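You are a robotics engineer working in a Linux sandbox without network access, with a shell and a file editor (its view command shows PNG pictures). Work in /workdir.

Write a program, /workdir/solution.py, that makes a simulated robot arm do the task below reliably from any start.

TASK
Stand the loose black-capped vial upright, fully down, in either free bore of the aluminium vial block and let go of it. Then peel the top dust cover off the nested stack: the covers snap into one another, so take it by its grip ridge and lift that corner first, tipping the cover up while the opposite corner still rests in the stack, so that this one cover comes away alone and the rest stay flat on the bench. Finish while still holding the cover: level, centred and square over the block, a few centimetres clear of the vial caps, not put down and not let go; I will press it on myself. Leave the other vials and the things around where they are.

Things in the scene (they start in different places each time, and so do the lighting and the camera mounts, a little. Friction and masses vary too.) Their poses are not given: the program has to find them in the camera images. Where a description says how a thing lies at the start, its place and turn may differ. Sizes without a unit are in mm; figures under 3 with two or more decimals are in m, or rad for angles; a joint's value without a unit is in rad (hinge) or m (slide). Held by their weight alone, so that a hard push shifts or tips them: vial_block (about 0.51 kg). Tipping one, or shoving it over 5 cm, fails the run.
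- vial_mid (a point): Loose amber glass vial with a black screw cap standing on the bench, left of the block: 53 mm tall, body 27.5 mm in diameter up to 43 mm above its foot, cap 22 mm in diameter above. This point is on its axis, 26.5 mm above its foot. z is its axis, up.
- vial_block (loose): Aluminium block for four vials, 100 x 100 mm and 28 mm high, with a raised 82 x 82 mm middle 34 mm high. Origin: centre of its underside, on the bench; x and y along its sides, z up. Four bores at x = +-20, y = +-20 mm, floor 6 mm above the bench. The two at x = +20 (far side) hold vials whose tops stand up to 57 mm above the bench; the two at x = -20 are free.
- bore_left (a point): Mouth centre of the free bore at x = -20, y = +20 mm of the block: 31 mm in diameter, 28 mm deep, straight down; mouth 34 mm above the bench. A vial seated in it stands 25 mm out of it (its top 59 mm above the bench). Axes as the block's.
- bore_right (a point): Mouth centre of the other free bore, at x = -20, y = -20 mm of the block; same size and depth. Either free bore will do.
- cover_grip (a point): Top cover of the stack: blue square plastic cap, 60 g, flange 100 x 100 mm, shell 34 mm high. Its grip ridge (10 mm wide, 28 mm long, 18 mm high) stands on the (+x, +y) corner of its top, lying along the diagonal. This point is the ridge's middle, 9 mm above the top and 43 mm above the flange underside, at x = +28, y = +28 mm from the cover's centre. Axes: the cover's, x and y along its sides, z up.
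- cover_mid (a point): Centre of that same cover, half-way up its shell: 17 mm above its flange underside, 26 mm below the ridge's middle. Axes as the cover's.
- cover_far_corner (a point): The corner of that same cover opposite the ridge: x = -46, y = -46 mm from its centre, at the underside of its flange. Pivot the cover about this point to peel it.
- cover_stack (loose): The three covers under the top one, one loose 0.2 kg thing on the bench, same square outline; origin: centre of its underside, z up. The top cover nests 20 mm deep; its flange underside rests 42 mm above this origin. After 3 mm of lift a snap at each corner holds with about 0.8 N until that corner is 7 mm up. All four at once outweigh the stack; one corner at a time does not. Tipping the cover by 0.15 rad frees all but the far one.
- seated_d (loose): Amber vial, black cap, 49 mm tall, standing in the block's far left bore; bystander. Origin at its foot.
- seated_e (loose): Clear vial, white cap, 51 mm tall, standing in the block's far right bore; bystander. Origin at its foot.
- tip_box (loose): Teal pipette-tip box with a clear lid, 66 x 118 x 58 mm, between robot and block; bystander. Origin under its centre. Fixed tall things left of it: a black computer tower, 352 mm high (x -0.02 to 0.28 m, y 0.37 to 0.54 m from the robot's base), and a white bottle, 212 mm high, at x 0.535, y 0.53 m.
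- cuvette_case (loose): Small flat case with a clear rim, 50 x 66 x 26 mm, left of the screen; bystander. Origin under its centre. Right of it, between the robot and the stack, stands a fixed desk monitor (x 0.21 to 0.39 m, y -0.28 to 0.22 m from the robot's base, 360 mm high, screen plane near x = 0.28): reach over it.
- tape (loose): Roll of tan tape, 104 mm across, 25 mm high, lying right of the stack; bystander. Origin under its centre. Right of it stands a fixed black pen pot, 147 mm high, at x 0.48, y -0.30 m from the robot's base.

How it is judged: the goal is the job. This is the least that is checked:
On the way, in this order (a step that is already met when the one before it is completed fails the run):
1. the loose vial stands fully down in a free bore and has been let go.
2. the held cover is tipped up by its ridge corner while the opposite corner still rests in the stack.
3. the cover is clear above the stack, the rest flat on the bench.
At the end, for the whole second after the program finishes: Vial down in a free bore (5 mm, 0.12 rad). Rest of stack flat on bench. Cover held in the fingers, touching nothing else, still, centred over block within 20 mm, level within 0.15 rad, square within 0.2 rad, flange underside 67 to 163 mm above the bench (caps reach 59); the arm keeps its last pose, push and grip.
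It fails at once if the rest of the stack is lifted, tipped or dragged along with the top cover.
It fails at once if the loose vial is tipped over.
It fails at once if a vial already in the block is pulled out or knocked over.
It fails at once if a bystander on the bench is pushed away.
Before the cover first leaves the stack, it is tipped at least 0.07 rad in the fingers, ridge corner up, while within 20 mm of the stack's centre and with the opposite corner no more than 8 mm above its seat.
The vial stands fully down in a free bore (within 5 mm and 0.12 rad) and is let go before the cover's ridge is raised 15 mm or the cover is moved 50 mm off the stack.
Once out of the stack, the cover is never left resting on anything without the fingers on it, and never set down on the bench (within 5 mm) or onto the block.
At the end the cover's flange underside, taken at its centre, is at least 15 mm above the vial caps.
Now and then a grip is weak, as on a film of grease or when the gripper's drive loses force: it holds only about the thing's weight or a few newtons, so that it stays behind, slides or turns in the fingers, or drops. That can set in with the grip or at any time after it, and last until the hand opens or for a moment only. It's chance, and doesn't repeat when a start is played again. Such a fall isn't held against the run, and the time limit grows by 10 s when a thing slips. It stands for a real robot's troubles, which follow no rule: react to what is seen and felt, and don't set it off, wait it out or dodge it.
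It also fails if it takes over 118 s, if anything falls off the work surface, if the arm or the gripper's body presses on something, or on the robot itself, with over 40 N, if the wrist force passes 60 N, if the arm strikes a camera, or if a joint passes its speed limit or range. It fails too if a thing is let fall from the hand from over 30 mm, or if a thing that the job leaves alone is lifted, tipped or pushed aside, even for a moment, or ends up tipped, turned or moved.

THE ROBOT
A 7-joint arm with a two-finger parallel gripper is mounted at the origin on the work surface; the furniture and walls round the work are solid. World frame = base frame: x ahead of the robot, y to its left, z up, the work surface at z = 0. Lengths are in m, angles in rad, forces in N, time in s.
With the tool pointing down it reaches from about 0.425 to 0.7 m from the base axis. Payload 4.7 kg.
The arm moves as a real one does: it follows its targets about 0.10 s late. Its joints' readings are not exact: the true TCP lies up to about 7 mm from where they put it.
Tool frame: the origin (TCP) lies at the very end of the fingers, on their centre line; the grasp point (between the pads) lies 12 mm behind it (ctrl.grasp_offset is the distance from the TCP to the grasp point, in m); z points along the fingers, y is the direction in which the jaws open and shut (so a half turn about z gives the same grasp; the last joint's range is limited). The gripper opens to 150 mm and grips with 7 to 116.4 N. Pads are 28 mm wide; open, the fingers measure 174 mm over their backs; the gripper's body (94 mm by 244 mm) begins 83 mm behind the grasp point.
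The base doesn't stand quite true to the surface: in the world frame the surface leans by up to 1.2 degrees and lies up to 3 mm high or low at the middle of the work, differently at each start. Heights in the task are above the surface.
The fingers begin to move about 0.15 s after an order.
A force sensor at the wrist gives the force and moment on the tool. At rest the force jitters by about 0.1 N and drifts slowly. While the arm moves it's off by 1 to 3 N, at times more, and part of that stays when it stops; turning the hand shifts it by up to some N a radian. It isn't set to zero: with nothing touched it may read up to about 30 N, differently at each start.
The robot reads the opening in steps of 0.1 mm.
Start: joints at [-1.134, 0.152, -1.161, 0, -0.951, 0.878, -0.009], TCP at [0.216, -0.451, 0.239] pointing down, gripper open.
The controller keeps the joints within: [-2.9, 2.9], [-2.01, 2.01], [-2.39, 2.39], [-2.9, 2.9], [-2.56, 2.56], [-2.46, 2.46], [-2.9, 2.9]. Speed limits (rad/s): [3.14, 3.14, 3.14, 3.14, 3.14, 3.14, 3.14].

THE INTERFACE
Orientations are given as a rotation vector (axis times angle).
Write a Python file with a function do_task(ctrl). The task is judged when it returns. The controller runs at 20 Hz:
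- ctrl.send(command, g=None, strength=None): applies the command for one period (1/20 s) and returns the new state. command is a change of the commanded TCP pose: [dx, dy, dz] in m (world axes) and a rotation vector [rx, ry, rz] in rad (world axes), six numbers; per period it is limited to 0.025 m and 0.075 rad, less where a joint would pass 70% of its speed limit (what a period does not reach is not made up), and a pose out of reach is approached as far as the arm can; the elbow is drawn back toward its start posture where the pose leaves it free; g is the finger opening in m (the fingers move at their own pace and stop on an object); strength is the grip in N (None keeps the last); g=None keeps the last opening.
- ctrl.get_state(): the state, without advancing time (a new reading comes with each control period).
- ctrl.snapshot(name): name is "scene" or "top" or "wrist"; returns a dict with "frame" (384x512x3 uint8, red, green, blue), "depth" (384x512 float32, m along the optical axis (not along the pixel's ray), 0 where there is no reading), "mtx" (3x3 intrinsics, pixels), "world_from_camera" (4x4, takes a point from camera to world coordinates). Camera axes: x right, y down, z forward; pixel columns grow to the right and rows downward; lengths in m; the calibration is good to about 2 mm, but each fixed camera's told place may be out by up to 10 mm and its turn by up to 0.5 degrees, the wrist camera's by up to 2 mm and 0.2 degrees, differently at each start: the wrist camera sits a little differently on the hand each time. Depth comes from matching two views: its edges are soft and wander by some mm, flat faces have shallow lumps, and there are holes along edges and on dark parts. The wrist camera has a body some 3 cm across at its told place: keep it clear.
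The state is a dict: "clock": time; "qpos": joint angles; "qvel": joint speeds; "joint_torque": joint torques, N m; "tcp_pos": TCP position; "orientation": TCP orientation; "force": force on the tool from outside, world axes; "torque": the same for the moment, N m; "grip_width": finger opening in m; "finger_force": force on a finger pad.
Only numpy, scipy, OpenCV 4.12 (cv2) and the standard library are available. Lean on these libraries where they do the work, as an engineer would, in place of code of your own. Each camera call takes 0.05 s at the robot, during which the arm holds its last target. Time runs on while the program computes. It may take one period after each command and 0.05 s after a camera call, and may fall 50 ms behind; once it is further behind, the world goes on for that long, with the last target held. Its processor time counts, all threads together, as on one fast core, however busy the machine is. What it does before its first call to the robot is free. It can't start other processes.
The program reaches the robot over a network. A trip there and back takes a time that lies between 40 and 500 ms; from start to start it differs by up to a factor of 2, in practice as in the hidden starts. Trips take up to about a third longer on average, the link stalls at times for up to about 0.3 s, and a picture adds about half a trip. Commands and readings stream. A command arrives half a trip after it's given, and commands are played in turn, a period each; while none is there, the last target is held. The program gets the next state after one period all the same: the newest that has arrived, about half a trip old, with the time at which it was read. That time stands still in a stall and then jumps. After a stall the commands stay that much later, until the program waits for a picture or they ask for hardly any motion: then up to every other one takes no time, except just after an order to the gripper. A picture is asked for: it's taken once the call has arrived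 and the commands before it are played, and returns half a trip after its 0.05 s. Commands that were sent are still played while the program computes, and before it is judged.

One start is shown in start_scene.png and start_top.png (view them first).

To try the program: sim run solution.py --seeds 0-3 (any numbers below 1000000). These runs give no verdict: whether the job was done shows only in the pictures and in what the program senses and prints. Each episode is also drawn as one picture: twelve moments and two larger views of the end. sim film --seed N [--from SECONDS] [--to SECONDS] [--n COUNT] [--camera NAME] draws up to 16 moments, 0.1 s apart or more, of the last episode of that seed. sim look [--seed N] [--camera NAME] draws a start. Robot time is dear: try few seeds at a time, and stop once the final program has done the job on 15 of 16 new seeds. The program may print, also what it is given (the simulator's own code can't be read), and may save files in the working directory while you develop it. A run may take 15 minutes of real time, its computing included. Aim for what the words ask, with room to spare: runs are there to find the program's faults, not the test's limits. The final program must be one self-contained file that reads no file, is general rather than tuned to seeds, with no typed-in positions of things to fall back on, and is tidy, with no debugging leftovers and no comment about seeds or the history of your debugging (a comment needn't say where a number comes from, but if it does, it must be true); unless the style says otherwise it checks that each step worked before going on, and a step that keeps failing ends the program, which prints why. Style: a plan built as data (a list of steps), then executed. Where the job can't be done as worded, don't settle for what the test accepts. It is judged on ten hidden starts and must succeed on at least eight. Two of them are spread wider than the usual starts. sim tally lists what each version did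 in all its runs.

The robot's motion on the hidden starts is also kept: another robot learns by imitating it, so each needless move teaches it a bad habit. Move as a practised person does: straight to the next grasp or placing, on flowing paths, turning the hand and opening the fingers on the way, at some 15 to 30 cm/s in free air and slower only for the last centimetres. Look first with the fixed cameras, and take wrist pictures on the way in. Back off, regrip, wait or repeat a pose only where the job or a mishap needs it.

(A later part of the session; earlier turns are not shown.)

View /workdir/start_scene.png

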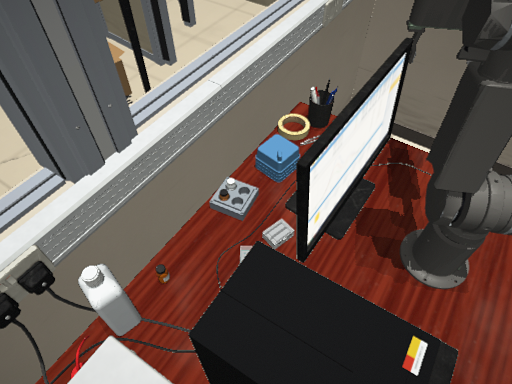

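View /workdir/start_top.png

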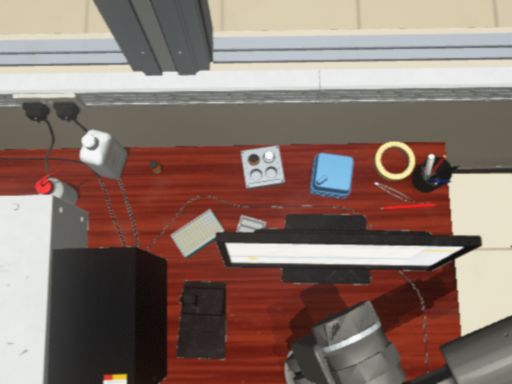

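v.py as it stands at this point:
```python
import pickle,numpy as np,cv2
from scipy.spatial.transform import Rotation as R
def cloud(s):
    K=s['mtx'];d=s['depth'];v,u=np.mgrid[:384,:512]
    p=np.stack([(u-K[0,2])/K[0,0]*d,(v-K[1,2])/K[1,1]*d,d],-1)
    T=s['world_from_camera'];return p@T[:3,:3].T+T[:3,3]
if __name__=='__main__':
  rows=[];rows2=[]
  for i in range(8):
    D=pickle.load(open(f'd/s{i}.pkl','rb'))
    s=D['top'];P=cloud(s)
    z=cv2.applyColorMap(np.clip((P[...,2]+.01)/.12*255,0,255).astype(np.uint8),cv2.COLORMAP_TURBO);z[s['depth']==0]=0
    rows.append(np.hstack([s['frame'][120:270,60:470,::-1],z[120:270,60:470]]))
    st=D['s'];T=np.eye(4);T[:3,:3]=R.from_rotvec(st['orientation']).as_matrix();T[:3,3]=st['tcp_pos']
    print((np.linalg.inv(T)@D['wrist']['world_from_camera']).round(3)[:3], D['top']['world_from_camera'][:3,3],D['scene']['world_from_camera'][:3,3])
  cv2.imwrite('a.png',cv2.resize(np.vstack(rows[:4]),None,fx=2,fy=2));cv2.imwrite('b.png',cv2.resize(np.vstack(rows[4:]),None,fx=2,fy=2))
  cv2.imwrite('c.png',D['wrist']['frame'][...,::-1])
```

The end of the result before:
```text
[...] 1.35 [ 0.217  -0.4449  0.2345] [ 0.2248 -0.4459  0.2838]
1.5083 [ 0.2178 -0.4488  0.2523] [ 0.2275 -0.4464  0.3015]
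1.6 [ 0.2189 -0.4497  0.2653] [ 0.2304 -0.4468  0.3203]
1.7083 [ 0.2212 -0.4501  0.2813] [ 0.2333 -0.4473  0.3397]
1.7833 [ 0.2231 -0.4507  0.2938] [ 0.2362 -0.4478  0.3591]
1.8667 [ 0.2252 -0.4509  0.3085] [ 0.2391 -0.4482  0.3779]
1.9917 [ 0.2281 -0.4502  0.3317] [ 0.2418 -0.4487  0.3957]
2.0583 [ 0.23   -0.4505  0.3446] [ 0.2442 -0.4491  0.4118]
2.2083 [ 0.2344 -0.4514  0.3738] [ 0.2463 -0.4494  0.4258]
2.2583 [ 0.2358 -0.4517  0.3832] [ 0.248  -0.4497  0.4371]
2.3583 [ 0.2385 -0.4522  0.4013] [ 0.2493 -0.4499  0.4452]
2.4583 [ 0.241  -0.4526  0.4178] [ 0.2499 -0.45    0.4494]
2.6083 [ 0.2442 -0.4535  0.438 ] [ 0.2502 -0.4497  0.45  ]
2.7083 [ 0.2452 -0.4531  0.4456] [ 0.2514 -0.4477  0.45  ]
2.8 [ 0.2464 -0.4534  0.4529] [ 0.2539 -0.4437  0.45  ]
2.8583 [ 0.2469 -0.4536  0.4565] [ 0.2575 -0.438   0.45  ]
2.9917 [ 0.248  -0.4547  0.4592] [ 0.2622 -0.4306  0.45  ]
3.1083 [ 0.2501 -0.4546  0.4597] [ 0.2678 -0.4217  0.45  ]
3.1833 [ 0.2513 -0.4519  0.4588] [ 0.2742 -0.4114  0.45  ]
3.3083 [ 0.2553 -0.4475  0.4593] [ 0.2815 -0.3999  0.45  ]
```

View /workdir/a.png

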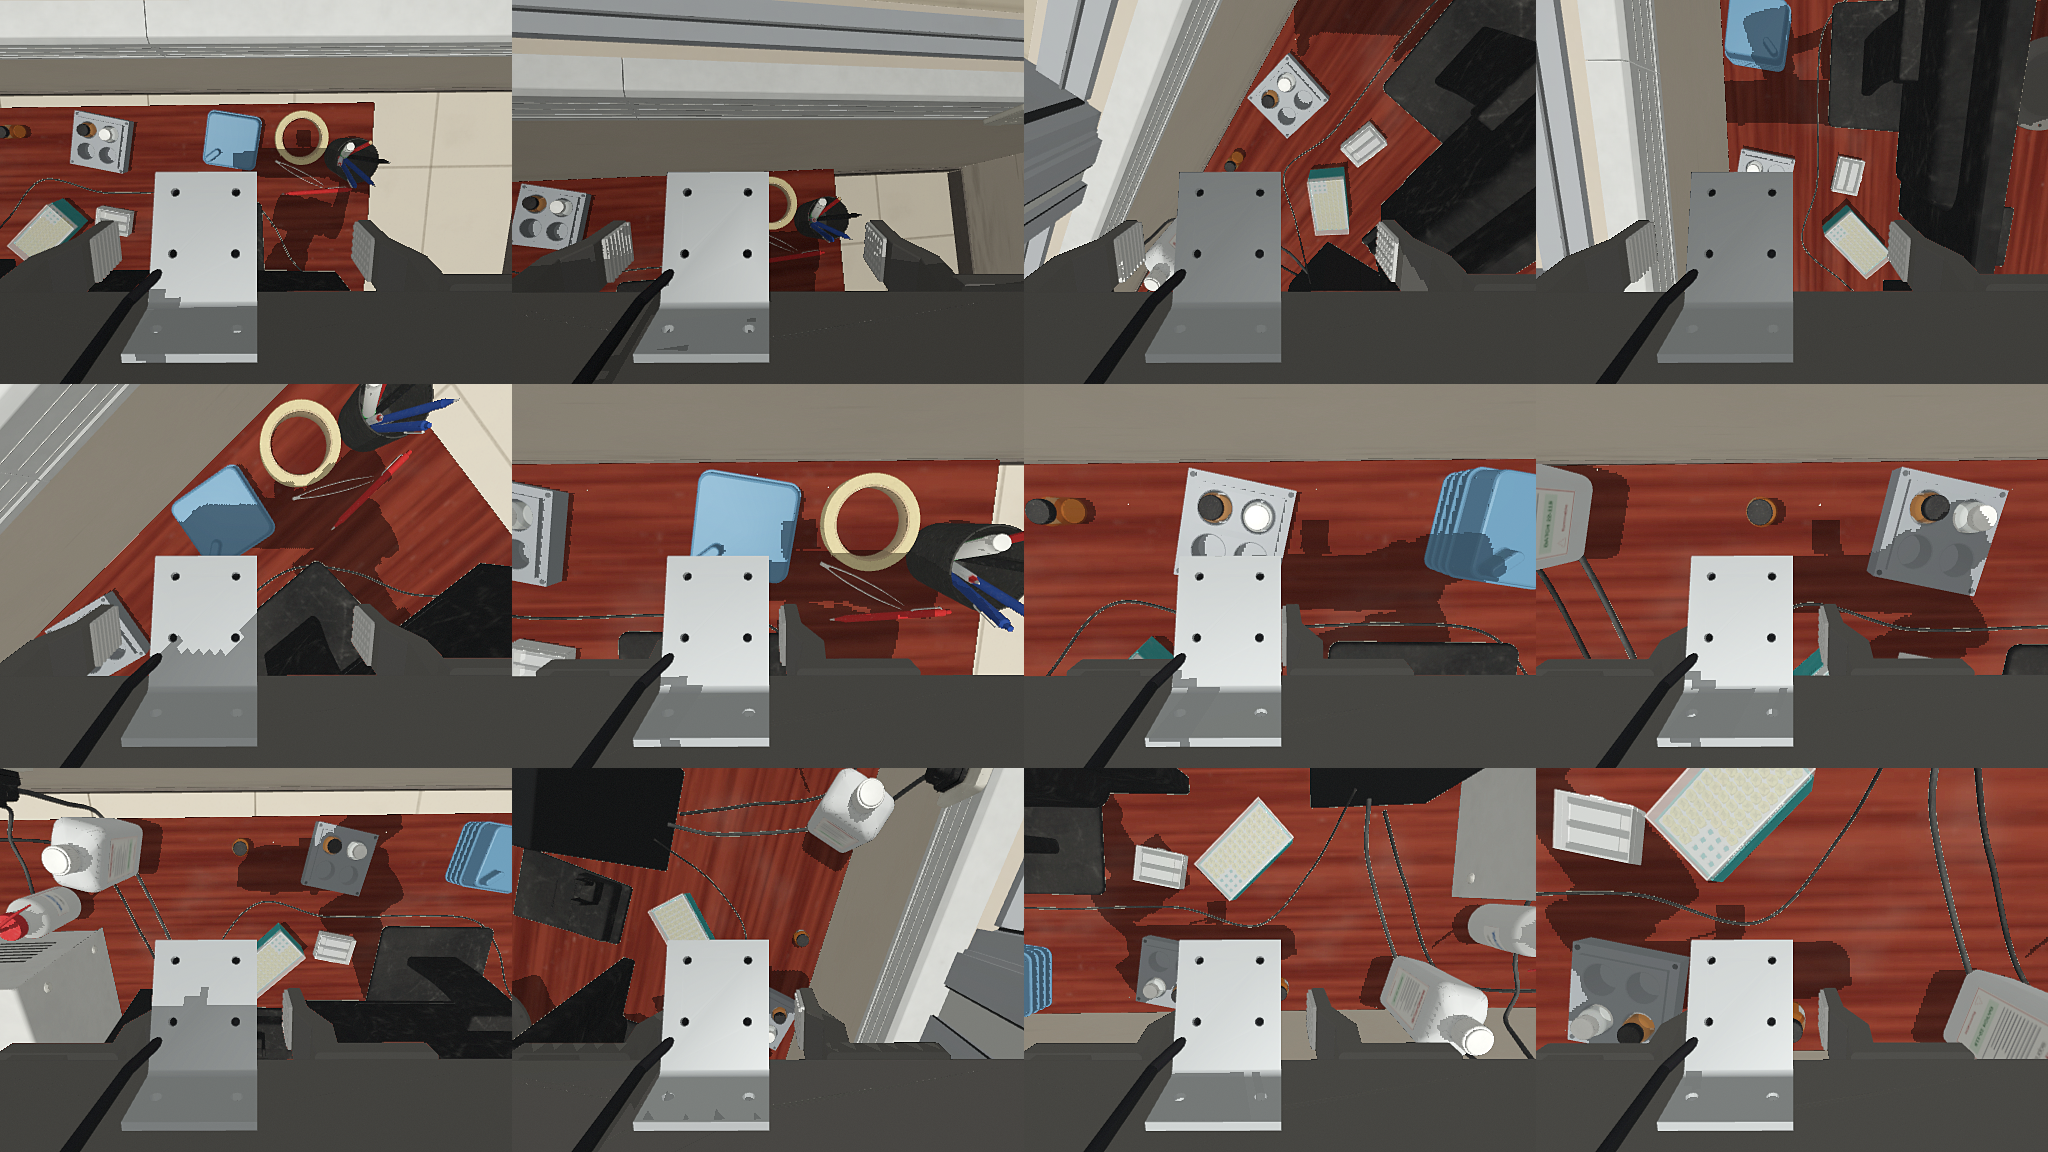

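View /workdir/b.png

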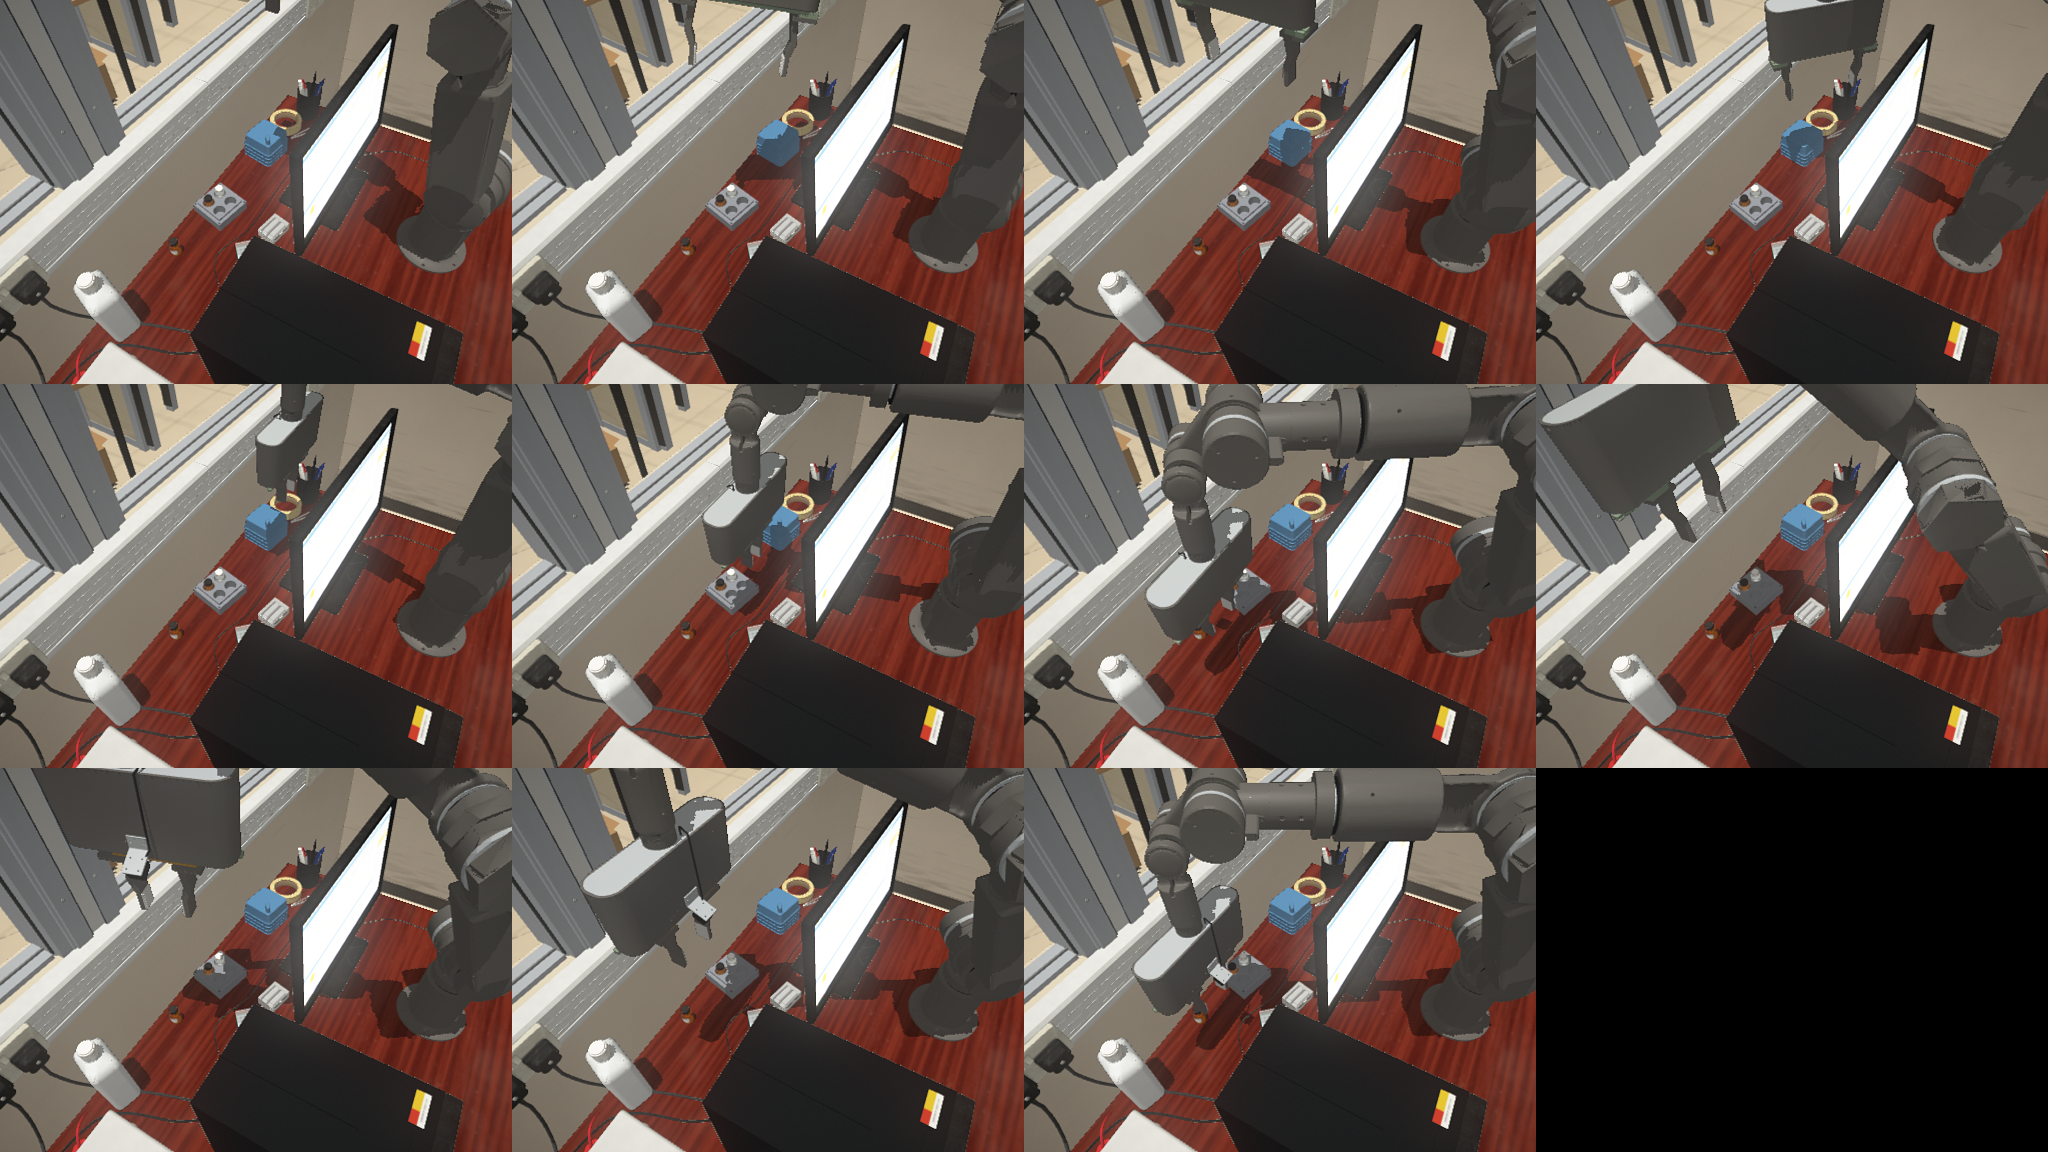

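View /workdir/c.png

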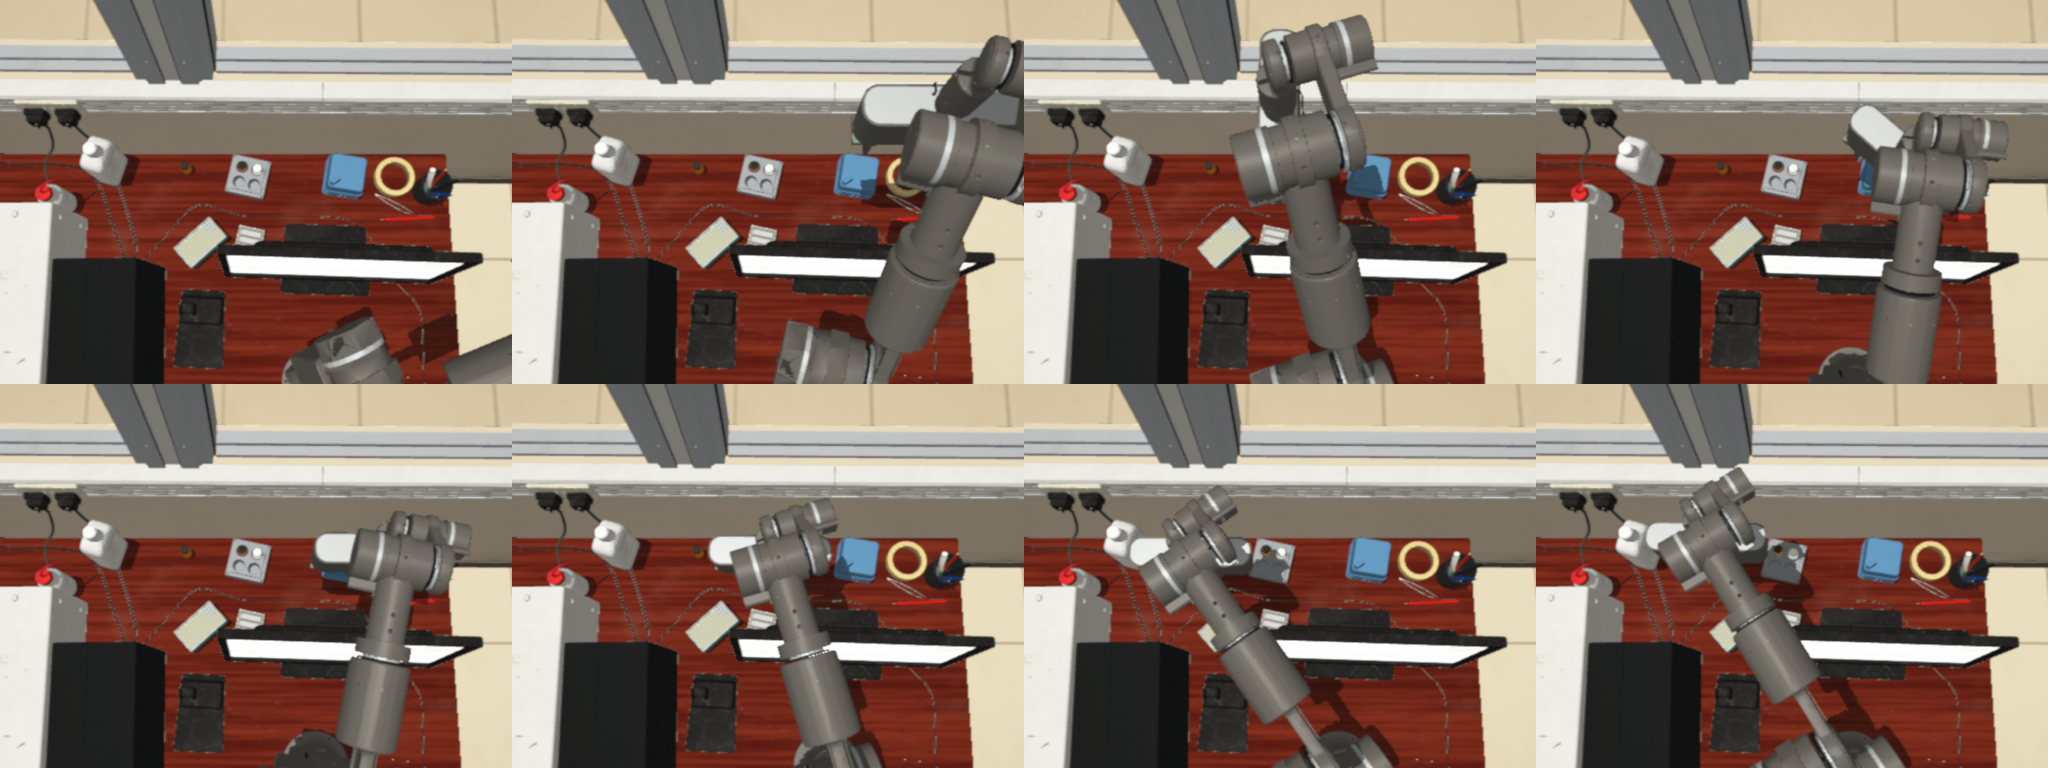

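```bash
cd /workdir; cat > kin.py <<'E'
from v import *
from scipy.optimize import least_squares
log,pics=pickle.load(open('d/ex.pkl','rb'))
Q=np.array([s['qpos'] for s,c in log])[::4];P=np.array([s['tcp_pos'] for s,c in log])[::4];O=R.from_rotvec([s['orientation'] for s,c in log][::4])
ax=np.array([[0,0,1],[0,1,0],[0,-1,0],[0,0,1],[0,-1,0],[0,1,0],[0,0,1.]])
import itertools
best=[]
for s1,s4,s7 in itertools.product((1,-1),repeat=3):
    a=ax.copy();a[0]*=s1;a[3]*=s4;a[6]*=s7
    r=R.identity(len(Q));Rs=[r]
    for j in range(7): r=r*R.from_rotvec(Q[:,j,None]*a[j]);Rs.append(r)
    d=r.inv()*O;e=(d*d.mean().inv()).magnitude().max();print(s1,s4,s7,e,d.mean().as_rotvec().round(3))
    if e<.02:
        A=np.concatenate([x.as_matrix() for x in Rs],2).reshape(-1,24)
        x=np.linalg.lstsq(A,P.ravel(),rcond=1e-6)[0];print(x.reshape(8,3).round(4),abs(A@x-P.ravel()).max())
E
python3 kin.py
cat > v4.py <<'E'
from v import *
log,pics=pickle.load(open('d/ex.pkl','rb'))
Ps=[];Cs=[];Hs=[];HC=[]
for p in pics:
    if 'wrist' in p:
        s=p['wrist'];m=s['depth']>.24;Ps.append(cloud(s)[m]);Cs.append(s['frame'][m][:,::-1])
    for n in ('scene','wrist'):
      if n in p:
        s=p[n];m=s['depth']>0;st=p['s'];q=R.from_rotvec(st['orientation']).inv().apply(cloud(s)[m]-st['tcp_pos'])
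        k=(abs(q[:,0])<.12)&(abs(q[:,1])<.15)&(q[:,2]<.02)&(q[:,2]>-.5)
        Hs.append(q[k]);HC.append(np.tile((0,0,255) if n=='wrist' else (255,0,0),(k.sum(),1)))
def proj(P,C,a,b,ra,rb,sel,S,step):
    im=np.full((int((rb[1]-rb[0])*S),int((ra[1]-ra[0])*S),3),(120,200,120),np.uint8)
    p=P[sel];c=C[sel]
    u=((p[:,a]-ra[0])*S).astype(int);v=((rb[1]-p[:,b])*S).astype(int)
    k=(u>=0)&(u<im.shape[1])&(v>=0)&(v<im.shape[0]);im[v[k],u[k]]=c[k]
    for t in np.arange(-1,1.2,step):
        x=int((t-ra[0])*S);y=int((rb[1]-t)*S)
        cv2.line(im,(x,0),(x,2000),(0,255,255),1);cv2.line(im,(0,y),(2000,y),(0,255,255),1)
        cv2.putText(im,f'{t:.2f}',(x,12),0,.4,(0,0,0));cv2.putText(im,f'{t:.2f}',(0,y),0,.4,(0,0,0))
    return im
P=np.vstack(Ps);C=np.vstack(Cs)
cv2.imwrite('a.png',np.hstack([proj(P,C,0,2,(.2,.8),(-.05,.5),(P[:,1]>-.25)&(P[:,1]<.45),1500,.05),proj(P,C,0,1,(.2,.8),(-.4,.7),(P[:,2]>.11),750,.1)]))
H=np.vstack(Hs);C=np.vstack(HC);al=H[:,0]<9
cv2.imwrite('b.png',np.hstack([proj(H,C,0,2,(-.15,.15),(-.45,.05),al,2000,.05),proj(H,C,1,2,(-.15,.15),(-.45,.05),al,2000,.05),proj(H,C,0,1,(-.15,.15),(-.25,.25),H[:,2]>-.25,2000,.05)]))
L=[]
for i in (6,7,8):
    s=pics[i]['wrist'];z=cloud(s)[...,2];c=cv2.applyColorMap(np.clip((z+.01)/.11*255,0,255).astype(np.uint8),cv2.COLORMAP_TURBO);c[s['depth']==0]=0
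    L.append(np.hstack([s['frame'][40:250,:,::-1],c[40:250]]))
cv2.imwrite('c.png',cv2.resize(np.vstack(L),None,fx=2,fy=2))
E
python3 v4.py
```

View /workdir/a.png

View /workdir/b.png

View /workdir/c.png

```text
1 1 1 1.0675015605575099e-15 [-0.  0. -0.]
[[ 0.     -0.      0.1205]
 [-0.      0.0034  0.1205]
 [ 0.      0.0034  0.3416]
 [-0.      0.0034  0.1862]
 [ 0.     -0.0018  0.1862]
 [-0.     -0.0018  0.1148]
 [ 0.     -0.0018  0.181 ]
 [ 0.      0.      0.181 ]] 1.1657341758564144e-15
1 1 -1 3.1308405511734745 [-0.     0.     0.666]
1 -1 1 0.7891443806709724 [-0.001  0.031 -0.035]
1 -1 -1 3.127809335127393 [-0.022  0.     0.638]
-1 1 1 2.6690974516725747 [ 0.019  0.003 -0.407]
-1 1 -1 3.0139808074511465 [0.02  0.006 0.866]
-1 -1 1 2.7293620323929435 [ 0.018  0.036 -0.469]
-1 -1 -1 3.0029821529918674 [ 0.001 -0.     0.834]
```

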